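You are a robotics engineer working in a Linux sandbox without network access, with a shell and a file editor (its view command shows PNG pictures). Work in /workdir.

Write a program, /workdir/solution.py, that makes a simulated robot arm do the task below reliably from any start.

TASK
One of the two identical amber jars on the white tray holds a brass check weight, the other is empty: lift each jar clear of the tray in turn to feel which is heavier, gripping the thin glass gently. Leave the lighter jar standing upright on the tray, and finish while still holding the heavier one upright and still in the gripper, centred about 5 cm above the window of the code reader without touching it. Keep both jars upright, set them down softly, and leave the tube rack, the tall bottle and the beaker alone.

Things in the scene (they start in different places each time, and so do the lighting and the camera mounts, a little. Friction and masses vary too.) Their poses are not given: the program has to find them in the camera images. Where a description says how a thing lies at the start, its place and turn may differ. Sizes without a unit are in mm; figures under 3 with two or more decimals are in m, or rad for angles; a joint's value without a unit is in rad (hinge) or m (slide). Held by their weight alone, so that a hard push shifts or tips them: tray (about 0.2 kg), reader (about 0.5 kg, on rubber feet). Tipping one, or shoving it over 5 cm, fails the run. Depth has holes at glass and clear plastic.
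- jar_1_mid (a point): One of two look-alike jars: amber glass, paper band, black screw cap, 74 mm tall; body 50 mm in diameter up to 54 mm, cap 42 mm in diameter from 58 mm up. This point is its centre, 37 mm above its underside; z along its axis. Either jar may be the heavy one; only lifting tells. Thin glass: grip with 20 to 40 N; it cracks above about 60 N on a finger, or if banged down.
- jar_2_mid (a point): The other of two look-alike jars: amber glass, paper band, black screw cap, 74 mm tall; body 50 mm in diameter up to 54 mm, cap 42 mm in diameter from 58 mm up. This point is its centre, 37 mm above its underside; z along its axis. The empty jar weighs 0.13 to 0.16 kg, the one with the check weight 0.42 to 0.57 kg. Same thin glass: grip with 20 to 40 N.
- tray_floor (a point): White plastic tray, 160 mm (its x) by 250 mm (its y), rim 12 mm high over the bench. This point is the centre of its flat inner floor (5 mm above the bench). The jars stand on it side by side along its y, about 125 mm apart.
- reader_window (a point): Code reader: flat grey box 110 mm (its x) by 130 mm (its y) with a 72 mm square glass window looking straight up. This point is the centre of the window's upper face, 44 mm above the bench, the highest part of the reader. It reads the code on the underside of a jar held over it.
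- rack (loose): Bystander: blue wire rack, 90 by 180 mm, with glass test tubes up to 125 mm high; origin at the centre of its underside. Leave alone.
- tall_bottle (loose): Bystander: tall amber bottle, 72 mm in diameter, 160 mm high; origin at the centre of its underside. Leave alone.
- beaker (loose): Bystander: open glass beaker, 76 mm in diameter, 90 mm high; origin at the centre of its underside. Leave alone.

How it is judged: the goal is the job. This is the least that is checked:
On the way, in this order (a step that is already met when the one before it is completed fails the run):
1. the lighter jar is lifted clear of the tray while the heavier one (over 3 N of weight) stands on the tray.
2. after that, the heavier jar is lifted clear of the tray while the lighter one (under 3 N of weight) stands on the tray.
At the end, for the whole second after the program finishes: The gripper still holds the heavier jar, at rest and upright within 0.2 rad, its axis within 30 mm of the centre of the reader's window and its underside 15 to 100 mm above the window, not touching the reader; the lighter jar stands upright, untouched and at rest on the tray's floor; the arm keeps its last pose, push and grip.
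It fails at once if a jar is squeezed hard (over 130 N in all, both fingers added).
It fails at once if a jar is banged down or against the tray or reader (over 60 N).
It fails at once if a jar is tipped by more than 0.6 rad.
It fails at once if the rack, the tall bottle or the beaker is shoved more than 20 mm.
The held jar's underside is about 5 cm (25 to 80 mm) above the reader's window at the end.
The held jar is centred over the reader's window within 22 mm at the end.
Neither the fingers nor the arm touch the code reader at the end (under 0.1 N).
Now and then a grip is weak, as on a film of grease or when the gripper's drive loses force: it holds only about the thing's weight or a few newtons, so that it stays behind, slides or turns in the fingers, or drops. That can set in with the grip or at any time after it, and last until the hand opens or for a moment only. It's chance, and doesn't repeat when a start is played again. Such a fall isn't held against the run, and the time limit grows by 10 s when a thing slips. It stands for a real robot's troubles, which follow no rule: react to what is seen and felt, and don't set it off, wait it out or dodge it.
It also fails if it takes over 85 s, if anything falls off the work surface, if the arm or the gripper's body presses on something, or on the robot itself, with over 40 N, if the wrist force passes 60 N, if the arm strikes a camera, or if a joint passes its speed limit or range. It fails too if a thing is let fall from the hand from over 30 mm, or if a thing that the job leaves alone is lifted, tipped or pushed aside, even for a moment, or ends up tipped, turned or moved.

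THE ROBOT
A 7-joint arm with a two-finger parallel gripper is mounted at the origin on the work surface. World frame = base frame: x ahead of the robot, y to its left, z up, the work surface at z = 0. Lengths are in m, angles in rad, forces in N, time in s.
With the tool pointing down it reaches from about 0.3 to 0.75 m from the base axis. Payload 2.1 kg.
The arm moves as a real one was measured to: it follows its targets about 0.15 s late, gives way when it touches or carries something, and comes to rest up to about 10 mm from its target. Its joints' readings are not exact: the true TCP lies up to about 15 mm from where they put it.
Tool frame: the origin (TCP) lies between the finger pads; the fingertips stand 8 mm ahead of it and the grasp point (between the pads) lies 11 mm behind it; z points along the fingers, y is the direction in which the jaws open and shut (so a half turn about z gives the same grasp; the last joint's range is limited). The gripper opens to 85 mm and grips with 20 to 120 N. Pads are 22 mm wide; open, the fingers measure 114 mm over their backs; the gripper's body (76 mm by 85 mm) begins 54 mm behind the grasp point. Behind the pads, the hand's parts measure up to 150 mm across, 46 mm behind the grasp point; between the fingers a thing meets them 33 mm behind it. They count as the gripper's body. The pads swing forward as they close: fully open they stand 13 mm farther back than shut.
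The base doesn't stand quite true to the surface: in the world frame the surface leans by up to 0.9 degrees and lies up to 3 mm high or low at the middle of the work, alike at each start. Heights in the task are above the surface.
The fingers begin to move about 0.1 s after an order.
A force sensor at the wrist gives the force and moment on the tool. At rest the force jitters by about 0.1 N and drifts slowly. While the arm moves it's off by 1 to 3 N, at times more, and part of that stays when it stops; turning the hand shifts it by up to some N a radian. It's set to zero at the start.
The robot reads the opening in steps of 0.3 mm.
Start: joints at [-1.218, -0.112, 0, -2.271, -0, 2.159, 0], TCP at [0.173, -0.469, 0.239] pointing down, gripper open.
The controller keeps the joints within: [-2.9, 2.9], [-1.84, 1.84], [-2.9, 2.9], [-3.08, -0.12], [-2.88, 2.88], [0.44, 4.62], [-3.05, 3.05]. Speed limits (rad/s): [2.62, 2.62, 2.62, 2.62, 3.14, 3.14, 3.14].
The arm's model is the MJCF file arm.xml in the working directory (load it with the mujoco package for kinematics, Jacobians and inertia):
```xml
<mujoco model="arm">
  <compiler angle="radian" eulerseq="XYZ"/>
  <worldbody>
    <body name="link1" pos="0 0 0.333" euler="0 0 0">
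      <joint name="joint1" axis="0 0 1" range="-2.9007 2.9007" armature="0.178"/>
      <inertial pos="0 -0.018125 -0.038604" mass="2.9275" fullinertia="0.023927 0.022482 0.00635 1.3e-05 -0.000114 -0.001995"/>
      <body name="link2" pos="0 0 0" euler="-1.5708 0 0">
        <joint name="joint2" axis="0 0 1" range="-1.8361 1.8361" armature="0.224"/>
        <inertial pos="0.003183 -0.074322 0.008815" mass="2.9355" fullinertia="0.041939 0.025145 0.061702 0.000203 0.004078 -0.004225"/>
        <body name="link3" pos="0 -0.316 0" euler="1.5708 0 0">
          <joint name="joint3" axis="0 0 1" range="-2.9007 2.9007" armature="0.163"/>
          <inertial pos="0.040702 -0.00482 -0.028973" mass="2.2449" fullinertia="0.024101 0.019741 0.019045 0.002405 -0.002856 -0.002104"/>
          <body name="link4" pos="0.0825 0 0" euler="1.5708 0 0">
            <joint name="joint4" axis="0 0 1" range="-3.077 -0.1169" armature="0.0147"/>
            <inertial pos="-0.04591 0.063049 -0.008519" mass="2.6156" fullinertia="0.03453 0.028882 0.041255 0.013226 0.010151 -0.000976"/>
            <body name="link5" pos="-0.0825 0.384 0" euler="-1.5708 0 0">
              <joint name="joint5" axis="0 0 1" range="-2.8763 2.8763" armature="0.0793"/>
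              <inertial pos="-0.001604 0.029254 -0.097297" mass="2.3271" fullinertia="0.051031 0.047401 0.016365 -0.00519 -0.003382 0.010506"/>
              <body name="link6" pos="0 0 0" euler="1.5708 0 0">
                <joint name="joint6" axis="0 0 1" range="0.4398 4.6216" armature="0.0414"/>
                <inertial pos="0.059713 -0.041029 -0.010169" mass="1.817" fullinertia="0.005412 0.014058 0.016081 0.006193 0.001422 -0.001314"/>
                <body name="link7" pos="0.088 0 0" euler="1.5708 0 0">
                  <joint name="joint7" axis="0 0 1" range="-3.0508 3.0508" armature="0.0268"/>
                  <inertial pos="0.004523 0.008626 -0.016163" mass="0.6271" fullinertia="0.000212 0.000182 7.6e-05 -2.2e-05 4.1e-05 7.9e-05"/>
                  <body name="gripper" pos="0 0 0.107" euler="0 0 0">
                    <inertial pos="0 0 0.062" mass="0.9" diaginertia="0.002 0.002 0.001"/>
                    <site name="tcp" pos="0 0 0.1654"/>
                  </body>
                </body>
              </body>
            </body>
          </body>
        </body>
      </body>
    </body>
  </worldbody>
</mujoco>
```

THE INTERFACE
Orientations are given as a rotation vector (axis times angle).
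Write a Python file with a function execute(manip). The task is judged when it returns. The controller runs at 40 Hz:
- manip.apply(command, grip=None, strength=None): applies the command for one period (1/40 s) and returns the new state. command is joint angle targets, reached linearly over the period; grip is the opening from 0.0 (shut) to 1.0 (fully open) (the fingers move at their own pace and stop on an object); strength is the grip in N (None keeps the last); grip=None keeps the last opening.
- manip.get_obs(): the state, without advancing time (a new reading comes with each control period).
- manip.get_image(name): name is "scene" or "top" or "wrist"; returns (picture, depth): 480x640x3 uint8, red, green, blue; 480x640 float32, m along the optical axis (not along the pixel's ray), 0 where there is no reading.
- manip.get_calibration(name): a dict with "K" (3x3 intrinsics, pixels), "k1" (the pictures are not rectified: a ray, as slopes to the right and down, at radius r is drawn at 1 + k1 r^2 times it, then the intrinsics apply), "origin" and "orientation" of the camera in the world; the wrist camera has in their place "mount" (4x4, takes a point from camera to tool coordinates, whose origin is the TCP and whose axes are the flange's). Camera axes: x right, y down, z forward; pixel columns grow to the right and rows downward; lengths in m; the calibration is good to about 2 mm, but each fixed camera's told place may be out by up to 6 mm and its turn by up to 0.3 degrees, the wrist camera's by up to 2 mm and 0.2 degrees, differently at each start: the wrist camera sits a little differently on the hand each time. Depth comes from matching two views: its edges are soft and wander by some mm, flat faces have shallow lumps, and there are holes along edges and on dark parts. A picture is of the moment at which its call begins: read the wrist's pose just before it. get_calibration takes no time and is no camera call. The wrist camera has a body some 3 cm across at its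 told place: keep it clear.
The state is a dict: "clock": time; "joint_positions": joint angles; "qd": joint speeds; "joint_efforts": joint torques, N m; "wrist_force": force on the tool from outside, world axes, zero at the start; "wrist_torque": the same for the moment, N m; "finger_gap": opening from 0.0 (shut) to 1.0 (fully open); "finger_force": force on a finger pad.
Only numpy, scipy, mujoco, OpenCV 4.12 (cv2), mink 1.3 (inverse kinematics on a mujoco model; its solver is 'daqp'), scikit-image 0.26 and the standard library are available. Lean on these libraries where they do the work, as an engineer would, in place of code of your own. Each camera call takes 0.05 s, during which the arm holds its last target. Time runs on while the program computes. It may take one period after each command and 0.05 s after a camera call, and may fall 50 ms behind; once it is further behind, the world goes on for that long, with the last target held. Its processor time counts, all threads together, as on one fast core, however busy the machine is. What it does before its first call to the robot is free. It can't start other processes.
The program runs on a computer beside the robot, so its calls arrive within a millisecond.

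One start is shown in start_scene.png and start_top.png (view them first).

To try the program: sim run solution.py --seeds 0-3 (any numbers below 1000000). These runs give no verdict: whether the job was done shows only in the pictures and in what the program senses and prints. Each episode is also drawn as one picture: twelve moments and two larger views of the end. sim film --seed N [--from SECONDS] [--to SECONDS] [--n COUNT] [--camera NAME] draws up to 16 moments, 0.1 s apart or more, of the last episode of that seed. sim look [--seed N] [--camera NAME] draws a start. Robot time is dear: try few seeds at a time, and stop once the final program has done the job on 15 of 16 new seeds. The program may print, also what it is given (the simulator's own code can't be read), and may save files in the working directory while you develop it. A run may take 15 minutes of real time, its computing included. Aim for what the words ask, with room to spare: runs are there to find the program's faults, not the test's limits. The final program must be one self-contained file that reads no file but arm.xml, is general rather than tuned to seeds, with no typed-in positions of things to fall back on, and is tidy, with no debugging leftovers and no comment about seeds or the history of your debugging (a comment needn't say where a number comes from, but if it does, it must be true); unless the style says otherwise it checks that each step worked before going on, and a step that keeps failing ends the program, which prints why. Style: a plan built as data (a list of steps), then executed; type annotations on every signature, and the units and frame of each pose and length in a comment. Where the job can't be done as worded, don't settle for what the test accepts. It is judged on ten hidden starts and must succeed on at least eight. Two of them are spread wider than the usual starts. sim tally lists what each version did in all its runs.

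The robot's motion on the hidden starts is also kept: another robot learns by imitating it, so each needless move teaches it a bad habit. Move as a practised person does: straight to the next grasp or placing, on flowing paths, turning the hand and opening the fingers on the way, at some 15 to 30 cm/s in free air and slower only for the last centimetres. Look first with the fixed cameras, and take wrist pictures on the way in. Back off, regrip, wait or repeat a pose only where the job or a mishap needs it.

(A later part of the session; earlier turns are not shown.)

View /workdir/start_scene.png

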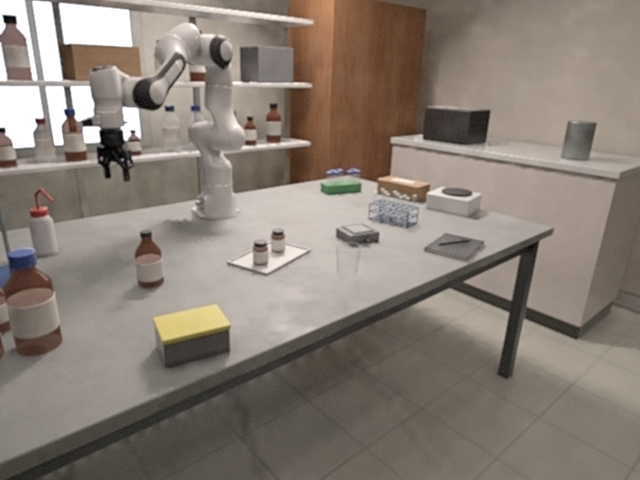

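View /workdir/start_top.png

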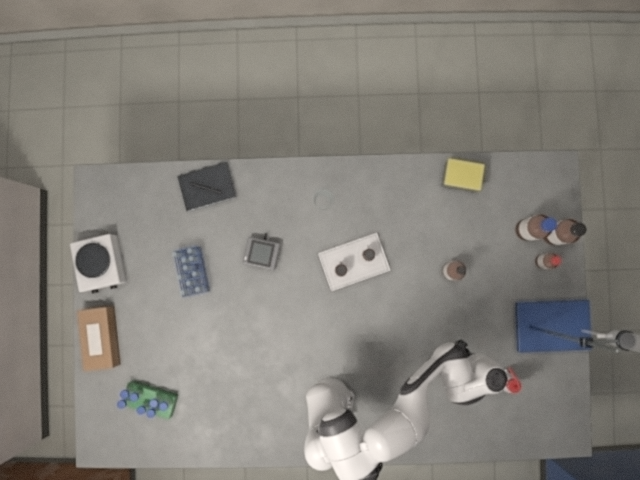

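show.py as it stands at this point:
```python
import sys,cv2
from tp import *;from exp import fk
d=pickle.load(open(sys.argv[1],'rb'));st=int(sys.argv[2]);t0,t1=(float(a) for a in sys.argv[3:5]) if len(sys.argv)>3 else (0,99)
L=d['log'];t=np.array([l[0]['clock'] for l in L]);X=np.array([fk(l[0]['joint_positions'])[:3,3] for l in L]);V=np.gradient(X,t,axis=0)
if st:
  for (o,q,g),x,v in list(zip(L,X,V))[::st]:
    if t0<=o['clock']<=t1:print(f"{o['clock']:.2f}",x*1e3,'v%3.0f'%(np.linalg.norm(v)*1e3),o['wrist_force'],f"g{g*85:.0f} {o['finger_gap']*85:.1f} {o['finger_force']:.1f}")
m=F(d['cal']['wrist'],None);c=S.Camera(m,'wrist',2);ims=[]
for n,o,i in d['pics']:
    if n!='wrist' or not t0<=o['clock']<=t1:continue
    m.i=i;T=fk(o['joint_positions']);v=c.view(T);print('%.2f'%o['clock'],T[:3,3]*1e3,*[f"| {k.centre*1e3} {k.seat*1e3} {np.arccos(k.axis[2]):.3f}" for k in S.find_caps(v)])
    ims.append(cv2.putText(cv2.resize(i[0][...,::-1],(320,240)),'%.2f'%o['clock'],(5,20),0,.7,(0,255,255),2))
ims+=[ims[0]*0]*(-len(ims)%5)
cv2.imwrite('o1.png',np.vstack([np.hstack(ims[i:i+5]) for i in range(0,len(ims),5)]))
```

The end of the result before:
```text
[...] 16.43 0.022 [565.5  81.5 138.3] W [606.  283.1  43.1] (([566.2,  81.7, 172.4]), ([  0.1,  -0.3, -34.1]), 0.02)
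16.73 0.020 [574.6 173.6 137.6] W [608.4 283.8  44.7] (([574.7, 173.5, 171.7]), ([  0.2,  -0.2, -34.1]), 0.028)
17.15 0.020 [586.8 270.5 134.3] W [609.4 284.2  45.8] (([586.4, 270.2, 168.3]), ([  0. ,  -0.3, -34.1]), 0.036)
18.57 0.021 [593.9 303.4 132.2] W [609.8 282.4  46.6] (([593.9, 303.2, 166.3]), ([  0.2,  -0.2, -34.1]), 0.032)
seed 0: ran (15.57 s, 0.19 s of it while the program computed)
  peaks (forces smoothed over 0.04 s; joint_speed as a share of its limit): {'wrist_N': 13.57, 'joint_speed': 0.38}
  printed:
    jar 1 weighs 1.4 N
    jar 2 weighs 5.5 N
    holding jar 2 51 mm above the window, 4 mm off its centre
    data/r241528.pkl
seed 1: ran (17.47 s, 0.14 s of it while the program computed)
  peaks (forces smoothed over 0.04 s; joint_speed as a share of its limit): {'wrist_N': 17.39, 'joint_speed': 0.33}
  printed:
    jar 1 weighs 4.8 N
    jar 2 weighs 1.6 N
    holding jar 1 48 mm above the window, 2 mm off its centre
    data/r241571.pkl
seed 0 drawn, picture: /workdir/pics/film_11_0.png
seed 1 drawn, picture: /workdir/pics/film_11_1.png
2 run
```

```bash
cd /workdir; python show.py data/r241571.pkl 3
```

View /workdir/pics/film_11_1.png

```text
0.15 [ 172.6 -468.8  239. ] v  1 [ 0.1 -0.   0. ] g85 85.1 0.0
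0.23 [ 172.6 -468.8  239. ] v  1 [-0.1 -0.2 -0.2] g85 85.1 0.0
0.30 [ 172.6 -468.7  239. ] v  4 [-0.1 -0.1  0.1] g85 85.1 0.0
0.38 [ 173.  -468.2  238.6] v 24 [-1.  -0.5 -0.2] g85 85.1 0.0
0.45 [ 175.8 -466.1  237.5] v 81 [-1.7 -0.6  0.6] g85 85.1 0.0
0.53 [ 183.1 -461.1  235.3] v164 [-1.7  0.3  0.8] g85 85.1 0.0
0.60 [ 195.4 -452.5  231.9] v244 [-1.1 -0.4  0.3] g85 85.1 0.0
0.68 [ 211.6 -440.9  227.8] v292 [-1.3 -0.1 -0.9] g85 85.1 0.0
0.75 [ 229.6 -428.3  223.6] v296 [ 0.9  0.8 -2.2] g85 85.1 0.0
0.82 [ 246.7 -416.2  219.7] v268 [ 0.4  0.2 -0.5] g85 85.1 0.0
0.90 [ 261.5 -405.1  216.2] v237 [ 0.5  0.6 -0.2] g85 85.1 0.0
0.97 [ 274.9 -394.6  213.1] v230 [ 1.  -0.4 -0.6] g85 85.1 0.0
1.05 [ 288.6 -383.8  210.5] v245 [-1.1 -0.5  0.9] g85 85.1 0.0
1.12 [ 303.4 -371.9  208.1] v265 [-0.7 -0.1 -0.4] g85 85.1 0.0
1.20 [ 319.2 -359.5  205.6] v274 [ 0.1  0.4 -0.4] g85 85.1 0.0
1.27 [ 335.3 -347.4  202. ] v270 [0.9 1.3 1.4] g85 85.1 0.0
1.35 [ 350.7 -335.9  197. ] v260 [0.3 0.4 0.7] g85 85.1 0.0
1.43 [ 365.3 -324.9  191.1] v253 [ 2.1  1.3 -1. ] g85 85.1 0.0
1.50 [ 380.4 -314.6  186.2] v253 [-0.1  0.2 -0.8] g85 85.1 0.0
1.57 [ 396.3 -304.5  182.8] v260 [-0.1  1.4 -1.4] g85 85.1 0.0
1.65 [ 412.8 -293.9  180.1] v267 [-0.5  1.9 -0.3] g85 85.1 0.0
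1.73 [ 429.1 -282.7  177.1] v266 [-0.7  0.2  0.2] g85 85.1 0.0
1.80 [ 444.8 -271.2  173.3] v262 [-0.4  1.5  1.6] g85 85.1 0.0
1.88 [ 460.1 -259.9  168.9] v257 [0.7 1.5 1.5] g85 85.1 0.0
2.00 [ 486.1 -241.8  161.5] v261 [ 0.9  1.2 -0.7] g85 85.1 0.0
2.08 [ 501.  -231.5  157.4] v241 [ 1.3  0.9 -0. ] g85 85.1 0.0
2.20 [ 523.2 -216.2  149.2] v205 [ 1.7  1.8 -0.1] g85 85.1 0.0
2.27 [ 532.5 -209.6  141.4] v166 [2.4 2.1 1.7] g85 85.1 0.0
2.35 [ 537.7 -207.3  131. ] v162 [1.5 2.8 1.1] g85 85.1 0.0
2.42 [ 539.4 -210.9  118.4] v194 [0.9 1.5 0.3] g85 85.1 0.0
2.55 [ 539.5 -225.6   96.5] v211 [ 0.3  0.8 -1. ] g85 85.1 0.0
2.62 [ 540.4 -233.3   84.3] v173 [0.1 0.1 0.7] g85 85.1 0.0
2.70 [ 542.7 -236.5   73.2] v148 [ 0.3 -1.1  0.6] g85 85.1 0.0
2.77 [ 545.  -235.8   62.8] v134 [0.3 0.4 0.6] g85 85.1 0.0
2.85 [ 546.1 -233.9   53.8] v109 [ 1.2  0.9 -0.4] g85 85.1 0.0
2.92 [ 546.3 -232.8   47.3] v 65 [ 0.1  1.2 -0.6] g85 85.1 0.0
3.00 [ 546.4 -232.9   44.4] v 17 [-0.2  0.6 -0.7] g85 85.1 0.0
3.08 [ 547.  -233.1   44.4] v 20 [ 0.1  0.6 -0.2] g85 85.1 0.0
3.15 [ 548.2 -233.7   45.4] v 17 [0.7 0.8 0.4] g56 85.1 0.0
3.23 [ 548.7 -233.9   45.8] v  1 [0.9 0.7 0.2] g56 79.4 0.0
3.30 [ 548.7 -233.9   45.8] v  0 [0.3 0.5 0.3] g55 69.5 0.0
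3.38 [ 548.7 -233.9   45.7] v  1 [0.4 0.9 0.1] g50 58.7 0.0
3.45 [ 548.6 -233.9   45.7] v  1 [ 0.3  1.2 -0. ] g0 51.9 0.0
3.52 [ 548.7 -234.1   46. ] v 13 [-0.7  1.1 -0.2] g0 47.1 31.0
3.65 [ 548.5 -234.4   46. ] v  0 [1.1 1.2 1. ] g0 47.1 32.2
3.73 [ 548.5 -234.4   46.1] v  0 [1.3 1.  0.9] g0 47.1 32.2
3.80 [ 548.5 -234.4   46. ] v  1 [1.3 1.  0.8] g0 47.1 32.2
3.88 [ 548.5 -234.4   46.2] v  3 [ 1.1  1.1 -2.8] g0 47.1 31.8
3.95 [ 548.8 -234.5   46.8] v 22 [ 0.   0.9 -6.5] g0 47.1 31.5
4.03 [ 550.3 -235.2   50.3] v 90 [-1.1  1.2 -7.3] g0 47.1 31.6
4.10 [ 553.1 -236.3   59.2] v158 [ 0.2  0.8 -6.8] g0 47.1 31.6
4.17 [ 554.4 -236.9   72.5] v186 [ 1.4  0.3 -4.7] g0 47.1 31.6
4.25 [ 553.3 -236.4   85.6] v151 [ 1.3 -0.5 -3.3] g0 47.1 31.6
4.33 [ 549.7 -234.9   93.3] v 81 [ 1.   0.6 -1.9] g0 47.1 31.6
4.40 [ 544.9 -232.8   93.5] v 82 [ 0.1  1.1 -2.1] g0 47.1 31.6
4.47 [ 540.2 -230.8   89.7] v 80 [ 0.2  0.9 -5.1] g0 47.1 31.6
4.55 [ 537.1 -229.5   87.1] v 32 [ 0.3  1.2 -5. ] g0 47.1 31.6
4.62 [ 536.4 -229.2   86.5] v  0 [ 0.9  0.7 -4.8] g0 47.1 31.6
4.70 [ 536.5 -229.2   86.6] v  0 [ 0.   0.8 -5. ] g0 47.1 31.6
4.78 [ 536.4 -229.2   86.5] v  2 [ 0.4  1.  -4.6] g0 47.1 31.6
4.90 [ 536.5 -229.2   86.6] v 10 [ 0.3  0.8 -4.3] g0 47.1 31.6
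4.97 [ 538.5 -230.1   87.9] v 58 [-0.1  0.5 -4.6] g0 47.1 31.6
5.05 [ 542.1 -231.6   90.1] v 47 [ 0.3  0.6 -3.9] g0 47.1 31.6
5.12 [ 543.8 -232.4   89.9] v 32 [ 1.5  0.3 -2.5] g0 47.1 31.6
5.20 [ 542.2 -231.6   85. ] v105 [ 0.3  0.9 -2.9] g0 47.1 31.6
5.28 [ 540.  -230.7   75.7] v146 [ 0.6  0.4 -3.9] g0 47.1 31.6
5.35 [ 539.6 -230.6   64. ] v157 [-0.5  0.  -4.8] g0 47.1 31.6
5.42 [ 541.5 -231.4   53.1] v132 [-0.1  0.7 -6.8] g0 47.1 31.6
5.50 [ 544.9 -232.8   45.8] v 73 [-15.2   8.4  51.5] g0 47.1 39.1
5.58 [ 550.2 -235.1   48.4] v 58 [ 1.9  0.3 -4. ] g85 47.1 32.0
5.65 [ 552.3 -236.    49.6] v 26 [ 0.3  0.9 -0.5] g85 53.0 0.0
5.78 [ 554.  -236.7   50.9] v  8 [0.2 1.  0.2] g85 70.6 0.0
5.85 [ 553.9 -236.7   50.8] v 18 [1.  0.4 1. ] g85 80.6 0.0
5.92 [ 551.7 -235.7   49.1] v 50 [ 0.1  1.1 -0.5] g85 85.1 0.0
6.00 [ 549.4 -234.8   47.3] v 22 [-0.7  0.4 -0.4] g85 85.1 0.0
6.08 [ 549.5 -234.8   47.5] v 26 [ 0.4  0.6 -0.2] g85 85.1 0.0
6.15 [ 551.9 -235.9   50.6] v 88 [ 0.5  1.2 -1.5] g85 85.1 0.0
6.22 [ 556.2 -237.7   58.5] v151 [ 0.6  1.7 -1. ] g85 85.1 0.0
6.30 [ 558.9 -238.9   71.1] v194 [ 1.1  0.5 -1.8] g85 85.1 0.0
6.38 [ 558.9 -238.8   86.8] v217 [ 0.4  1.2 -0.2] g85 85.1 0.0
6.45 [ 555.6 -236.6  101.9] v196 [ 1.9 -0.6  0.6] g85 85.1 0.0
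6.53 [ 548.9 -229.6  111.9] v192 [ 1.4 -1.3  2. ] g85 85.1 0.0
6.60 [ 539.3 -216.3  114.7] v267 [ 0.6 -0.5  0.8] g85 85.1 0.0
6.67 [ 526.9 -197.2  112. ] v328 [-0.3 -0.9  0.3] g85 85.1 0.0
6.75 [ 514.8 -176.5  108.4] v306 [ 1.   1.1 -0.2] g85 85.1 0.0
6.88 [ 498.7 -147.7  107.2] v229 [1.6 0.9 0.1] g85 85.1 0.0
6.95 [ 489.8 -135.2  108.3] v178 [-0.7  1.8  1. ] g85 85.1 0.0
7.03 [ 481.4 -126.7  107.2] v150 [-0.1  1.5  1.6] g85 85.1 0.0
7.10 [ 474.  -121.1  101.1] v158 [-0.6  1.9  1.9] g85 85.1 0.0
7.17 [ 468.2 -118.    90.5] v170 [-1.1  2.   0.2] g85 85.1 0.0
7.25 [ 465.7 -117.2   78. ] v169 [-0.9  0.7 -0.2] g85 85.1 0.0
7.33 [ 466.9 -117.4   65.6] v164 [-0.4  0.1  0.1] g85 85.1 0.0
7.40 [ 469.4 -117.9   54.3] v138 [ 0.1  0.2 -0.8] g85 85.1 0.0
7.47 [ 472.2 -118.6   46.2] v 89 [ 0.6  0.8 -0.1] g85 85.1 0.0
7.55 [ 474.6 -119.2   42.3] v 38 [ 0.4  0.4 -1. ] g85 85.1 0.0
7.62 [ 476.6 -119.9   42.4] v 31 [-0.1  1.  -0.2] g56 85.1 0.0
7.70 [ 478.3 -120.4   43.5] v 20 [0.7 0.4 0.4] g56 85.1 0.0
7.78 [ 478.8 -120.5   43.8] v  1 [0.4 0.8 0.1] g56 76.3 0.0
7.85 [ 478.8 -120.5   43.8] v  0 [0.2 1.  0. ] g53 66.1 0.0
7.92 [ 478.8 -120.5   43.8] v  1 [ 0.3  0.7 -0.1] g48 55.9 0.0
8.00 [ 478.8 -120.5   43.8] v  1 [0.5 1.  0.3] g0 50.2 0.0
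8.07 [ 479.1 -120.9   44.3] v 12 [ 0.1  0.9 -0.5] g0 47.1 31.1
8.20 [ 478.6 -121.    44.1] v  1 [0.8 1.4 1. ] g0 47.1 31.4
8.28 [ 478.6 -121.    44.1] v  1 [0.4 1.1 0.8] g0 47.1 31.3
8.35 [ 478.6 -121.    44.1] v  2 [ 0.7  1.  -0.1] g0 47.1 31.2
8.43 [ 478.9 -121.1   44.6] v 17 [ 0.2  0.8 -2.1] g0 47.1 31.1
8.50 [ 480.4 -121.5   47.2] v 72 [ 0.4  1.  -3.1] g0 47.1 31.1
8.57 [ 483.2 -122.2   54.3] v127 [ 1.1  1.  -3.3] g0 47.1 31.1
8.65 [ 484.8 -122.7   65.4] v168 [ 0.2  1.  -2.4] g0 47.1 31.1
8.72 [ 485.  -122.9   78.5] v167 [ 1.1  0.6 -1.3] g0 47.1 31.1
8.80 [ 483.5 -122.5   88.9] v107 [1.2 0.3 0.2] g0 47.1 31.1
8.88 [ 480.1 -121.7   93. ] v 56 [0.4 0.5 0.7] g0 47.1 31.1
8.95 [ 475.7 -120.6   91.1] v 76 [ 0.5  0.8 -2.2] g0 47.1 31.1
9.03 [ 471.8 -119.6   88.3] v 45 [ 0.1  0.5 -2.4] g0 47.1 31.1
9.10 [ 470.4 -119.2   87.3] v  6 [ 0.1  0.8 -1.8] g0 47.1 31.1
9.18 [ 470.3 -119.2   87.3] v  1 [ 0.8  0.6 -1.5] g0 47.1 31.1
9.25 [ 470.3 -119.2   87.3] v  0 [ 0.9  0.9 -1.5] g0 47.1 31.1
9.38 [ 470.3 -119.2   87.3] v  1 [ 0.5  0.3 -1.1] g0 47.1 31.1
9.45 [ 470.6 -119.3   87.4] v 19 [-0.5  1.1 -2.3] g0 47.1 31.1
9.53 [ 472.9 -119.9   88.8] v 44 [-0.   0.8 -1.5] g0 47.1 31.1
9.60 [ 475.2 -120.5   89.7] v 17 [ 0.9  1.  -0.2] g0 47.1 31.1
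9.68 [ 474.8 -120.3   87.5] v 63 [ 1.4  0.7 -0.4] g0 47.1 31.1
9.75 [ 472.5 -119.7   81.3] v109 [0.3 0.9 0.4] g0 47.1 31.1
9.82 [ 471.4 -119.4   71.7] v144 [ 1.   1.1 -0.1] g0 47.1 31.1
9.90 [ 471.6 -119.3   60.5] v149 [-0.1  0.5 -1.8] g0 47.1 31.1
9.97 [ 473.  -119.6   50.3] v120 [-0.1  1.1 -2.8] g0 47.1 31.1
10.05 [ 475.6 -120.2   43.7] v 63 [-16.2   5.8  55.6] g0 47.1 37.8
10.12 [ 480.4 -121.5   45.9] v 44 [ 1.7  0.7 -0.3] g85 47.1 31.1
10.20 [ 481.6 -121.8   46.6] v  4 [0.9 0.7 0.7] g85 52.8 0.0
10.32 [ 481.6 -121.8   46.5] v  1 [0.6 0.8 0.1] g85 70.6 0.0
10.40 [ 481.6 -121.7   46.4] v 11 [1.1 0.9 0.7] g85 80.6 0.0
10.47 [ 480.2 -121.4   45.2] v 30 [ 0.9  0.7 -0.1] g85 84.8 0.0
10.55 [ 479.  -121.1   44.1] v  9 [ 0.4  0.8 -0.7] g85 85.1 0.0
10.62 [ 479.4 -121.2   44.3] v 20 [ 0.5  0.8 -0.9] g85 85.1 0.0
10.70 [ 481.7 -121.8   46.5] v 73 [ 0.   0.6 -0.8] g85 85.1 0.0
10.78 [ 486.1 -122.9   52.9] v134 [-0.1  1.6 -1.5] g85 85.1 0.0
10.85 [ 489.3 -123.8   64.5] v188 [-0.1  1.8 -0.5] g85 85.1 0.0
10.93 [ 490.1 -124.3   80.3] v228 [ 1.2  1.  -0.2] g85 85.1 0.0
11.00 [ 489.5 -125.4   97.5] v221 [0.5 0.2 1.1] g85 85.1 0.0
11.07 [ 488.6 -129.2  111.9] v173 [-1.1  2.1  2.9] g85 85.1 0.0
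11.15 [ 489.6 -137.5  120.3] v170 [-0.2  2.4  1.3] g85 85.1 0.0
11.22 [ 493.6 -151.5  123.5] v234 [-0.7  3.1  1.3] g85 85.1 0.0
11.30 [ 501.3 -169.9  123.1] v292 [-1.5  2.5  1.2] g85 85.1 0.0
11.38 [ 512.6 -189.6  120.2] v309 [0.3 0.8 1.3] g85 85.1 0.0
11.45 [ 525.4 -207.4  115.4] v279 [ 0.9 -0.9 -0.1] g85 85.1 0.0
11.57 [ 542.6 -228.   103.9] v184 [ 1.1 -0.8  0.2] g85 85.1 0.0
11.65 [ 547.9 -234.2   95.3] v139 [ 1.4 -1.1  0.6] g85 85.1 0.0
11.72 [ 548.4 -235.9   85.5] v138 [ 0.7 -0.9  0.7] g85 85.1 0.0
11.80 [ 545.6 -234.7   75. ] v146 [0.9 1.2 0.1] g85 85.1 0.0
11.88 [ 543.  -233.5   65.2] v124 [-0.6  1.1  0.4] g85 85.1 0.0
11.95 [ 542.9 -233.5   56.9] v 99 [0.4 0.6 0.1] g85 85.1 0.0
12.03 [ 544.6 -234.2   50.7] v 74 [ 1.2  0.4 -0.5] g85 85.1 0.0
12.10 [ 546.7 -235.1   46.9] v 44 [ 1.2  1.2 -1.3] g85 85.1 0.0
12.18 [ 548.2 -235.7   45.4] v 16 [ 0.4  0.8 -0.5] g85 85.1 0.0
12.25 [ 549.  -236.    45.7] v 13 [0.4 1.1 0.3] g56 85.1 0.0
12.32 [ 549.5 -236.1   46.1] v  5 [0.8 0.7 0.2] g56 79.4 0.0
12.40 [ 549.6 -235.9   46.1] v  2 [0.4 0.6 0.2] g55 69.5 0.0
12.47 [ 549.6 -235.9   46.1] v  2 [0.2 0.8 0.1] g50 58.7 0.0
12.55 [ 549.6 -235.8   46.1] v  1 [0.3 0.9 0.1] g0 51.9 0.0
12.62 [ 549.9 -235.8   46.4] v 11 [-0.2  0.7 -1.2] g0 47.1 31.3
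12.75 [ 550.  -235.8   46.5] v  1 [0.2 0.9 0.1] g0 47.1 32.1
12.82 [ 549.9 -235.8   46.5] v  2 [0.2 1.1 0.2] g0 47.1 32.1
12.90 [ 550.  -235.9   46.5] v  1 [0.5 1.  0.3] g0 47.1 32.1
12.97 [ 549.9 -235.8   46.5] v  1 [ 0.5  0.7 -0. ] g0 47.1 32.1
13.05 [ 550.  -235.9   46.7] v  6 [ 0.1  0.6 -4. ] g0 47.1 31.6
13.12 [ 550.7 -235.5   47.7] v 40 [ 0.   1.1 -5.5] g0 47.1 31.6
13.25 [ 556.7 -232.3   59.2] v175 [ 1.  -0.1 -7.2] g0 47.1 31.6
13.32 [ 560.7 -226.5   73.5] v240 [ 1.5 -0.4 -6.6] g0 47.1 31.6
13.40 [ 563.  -216.3   90.3] v289 [ 1.1 -1.4 -5.2] g0 47.1 31.6
13.47 [ 563.3 -201.3  107.6] v313 [-0.1 -1.6 -3.5] g0 47.1 31.7
13.55 [ 561.8 -183.1  122.2] v306 [ 0.4  0.7 -2. ] g0 47.1 31.7
13.62 [ 559.8 -163.8  132.3] v274 [ 0.9  0.8 -2.7] g0 47.1 31.7
13.70 [ 558.4 -145.5  137.7] v240 [-0.2  0.8 -4.7] g0 47.1 31.7
13.82 [ 559.5 -116.4  139.2] v231 [ 1.5  2.2 -5.8] g0 47.1 31.7
13.90 [561.7 -99.1 138.4] v244 [ 1.   0.1 -4.8] g0 47.1 31.7
13.97 [564.5 -80.1 138.3] v268 [ 1.   0.5 -3.9] g0 47.1 31.7
14.05 [567.  -59.4 138.3] v284 [ 0.8 -0.4 -3.7] g0 47.1 31.7
14.12 [568.9 -38.1 138.3] v282 [ 1.2  1.3 -4.9] g0 47.1 31.7
14.20 [569.9 -17.6 138.3] v263 [ 1.2  1.3 -3.1] g0 47.1 31.7
14.32 [570.6  13.6 138.8] v246 [-0.4 -0.1 -4.4] g0 47.1 31.6
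14.40 [571.3  31.7 140.1] v237 [ 0.2  0.6 -4. ] g0 47.1 31.6
14.47 [572.8  49.7 141.6] v249 [-0.9  2.4 -4.8] g0 47.1 31.7
14.55 [575.2  68.8 142.5] v265 [-0.4  1.4 -4.3] g0 47.1 31.7
14.62 [577.9  88.9 141.7] v274 [ 0.7  1.8 -3.6] g0 47.1 31.7
14.70 [580.6 109.3 139.7] v273 [ 1.3  1.2 -4.7] g0 47.1 31.7
14.78 [583.3 129.  137.1] v261 [ 1.6  1.5 -5.5] g0 47.1 31.7
14.90 [587.6 159.8 135. ] v236 [ 0.9  1.4 -4.7] g0 47.1 31.7
14.97 [590.  176.4 135.3] v213 [ 0.3  1.  -4.5] g0 47.1 31.7
15.05 [592.4 191.9 136.1] v210 [ 0.2  1.6 -4.2] g0 47.1 31.7
15.12 [595.2 207.4 136.5] v210 [-0.   0.9 -4.4] g0 47.1 31.7
15.20 [598.3 222.8 135.8] v206 [-0.1  0.7 -5.5] g0 47.1 31.7
15.28 [601.1 237.3 133.8] v191 [-0.1  2.7 -4.8] g0 47.1 31.7
15.40 [604.7 258.2 130.5] v155 [ 1.1  0.8 -4.7] g0 47.1 31.6
15.47 [606.4 268.6 130. ] v125 [ 0.4  0.9 -4.8] g0 47.1 31.6
15.55 [607.9 276.8 131. ] v100 [-0.3  2.3 -5. ] g0 47.1 31.6
15.62 [609.5 282.8 133. ] v 74 [-0.4  2.2 -5. ] g0 47.1 31.7
15.70 [611.3 286.3 134.8] v 40 [ 0.   1.6 -4.8] g0 47.1 31.7
15.78 [612.6 287.3 135.4] v 14 [ 0.5  2.2 -4.7] g0 47.1 31.7
15.85 [613.2 286.5 134.4] v 25 [ 0.3  1.6 -4.2] g0 47.1 31.7
15.93 [613.3 285.4 132.9] v 20 [ 0.2  1.4 -5. ] g0 47.1 31.7
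16.00 [613.1 285.3 132.1] v  5 [ 0.1  1.  -5.1] g0 47.1 31.7
1.90 [ 465.1 -256.2  167.3] | [ 474.6 -122.1   77.8] [ -57.1 -121.2   90.1] 0.023
2.12 [ 510.6 -225.   154.6] | [ 475.7 -122.9   78.6] [-71.6 -79.9  76.8] 0.033 | [ 543.7 -233.2   81.6] [34.2 -5.2 72.8] 0.020
2.45 [ 539.5 -213.3  114. ] | [ 476.6 -122.5   78.9] [-87.6 -66.4  36.9] 0.026 | [ 544.3 -233.1   82.1] [11.3 17.4 31.7] 0.017
3.55 [ 548.7 -234.3   46.2] | [ 544.  -232.9   82. ] [ -5.5   0.  -35.7] 0.019
4.78 [ 536.4 -229.2   86.5] | [ 476.3 -121.4   78.9] [-89.8 -84.6   8.9] 0.025 | [ 531.5 -227.8  122.3] [ -5.6   0.  -35.7] 0.020
5.70 [ 553.2 -236.4   50.3] | [ 548.2 -234.8   81.9] [ -5.6  -0.  -31.5] 0.021
6.80 [ 508.  -163.8  107.1] | [ 477.6 -120.7   79.8] [-39.9 -33.1  29. ] 0.027 | [ 550.8 -233.5   83. ] [61.1 55.4 21.4] 0.024
8.07 [ 479.1 -120.9   44.3] | [ 477.9 -121.3   80.7] [ -1.5   0.6 -36.4] 0.016
9.30 [ 470.3 -119.2   87.3] | [ 469.3 -119.2  123.7] [ -1.2   0.3 -36.4] 0.024
10.25 [ 481.6 -121.8   46.5] | [ 482.1 -123.5   80.5] [  0.5   1.5 -34. ] 0.020
11.45 [ 525.4 -207.4  115.4] | [ 479.6 -126.8   79.2] [-69.9 -62.5  33.2] 0.028 | [ 548.2 -234.7   82.2] [28.9 18.7 34.5] 0.026
12.65 [ 550.  -235.9   46.5] | [ 548.2 -235.5   82.1] [ -2.3   0.3 -35.5] 0.020
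13.18 [ 552.4 -234.9   50.4] | [ 550.6 -234.4   85.9] [ -2.1   0.2 -35.5] 0.020
13.70 [ 558.4 -145.5  137.7] | [ 481.4 -128.    80.3] [-79.   -4.6  57.1] 0.027 | [ 555.7 -145.5  173.1] [ -2.5   0.4 -35.5] 0.033
14.25 [570.2  -4.8 138.3] | [ 485.3 -126.4   82.4] [-92.7 116.   55.6] 0.029 | [567.9  -5.2 173.8] [ -2.4   0.1 -35.5] 0.029
14.80 [584.1 135.4 136.4] | [581.6 134.2 171.9] [ -2.1   0.2 -35.5] 0.047
15.32 [602.7 246.2 132.3] | [600.1 244.5 167.6] [ -2.3   0.1 -35.4] 0.049
16.05 [613.  285.5 132.1] | [611.2 284.  167.5] [ -2.    0.2 -35.4] 0.039
```

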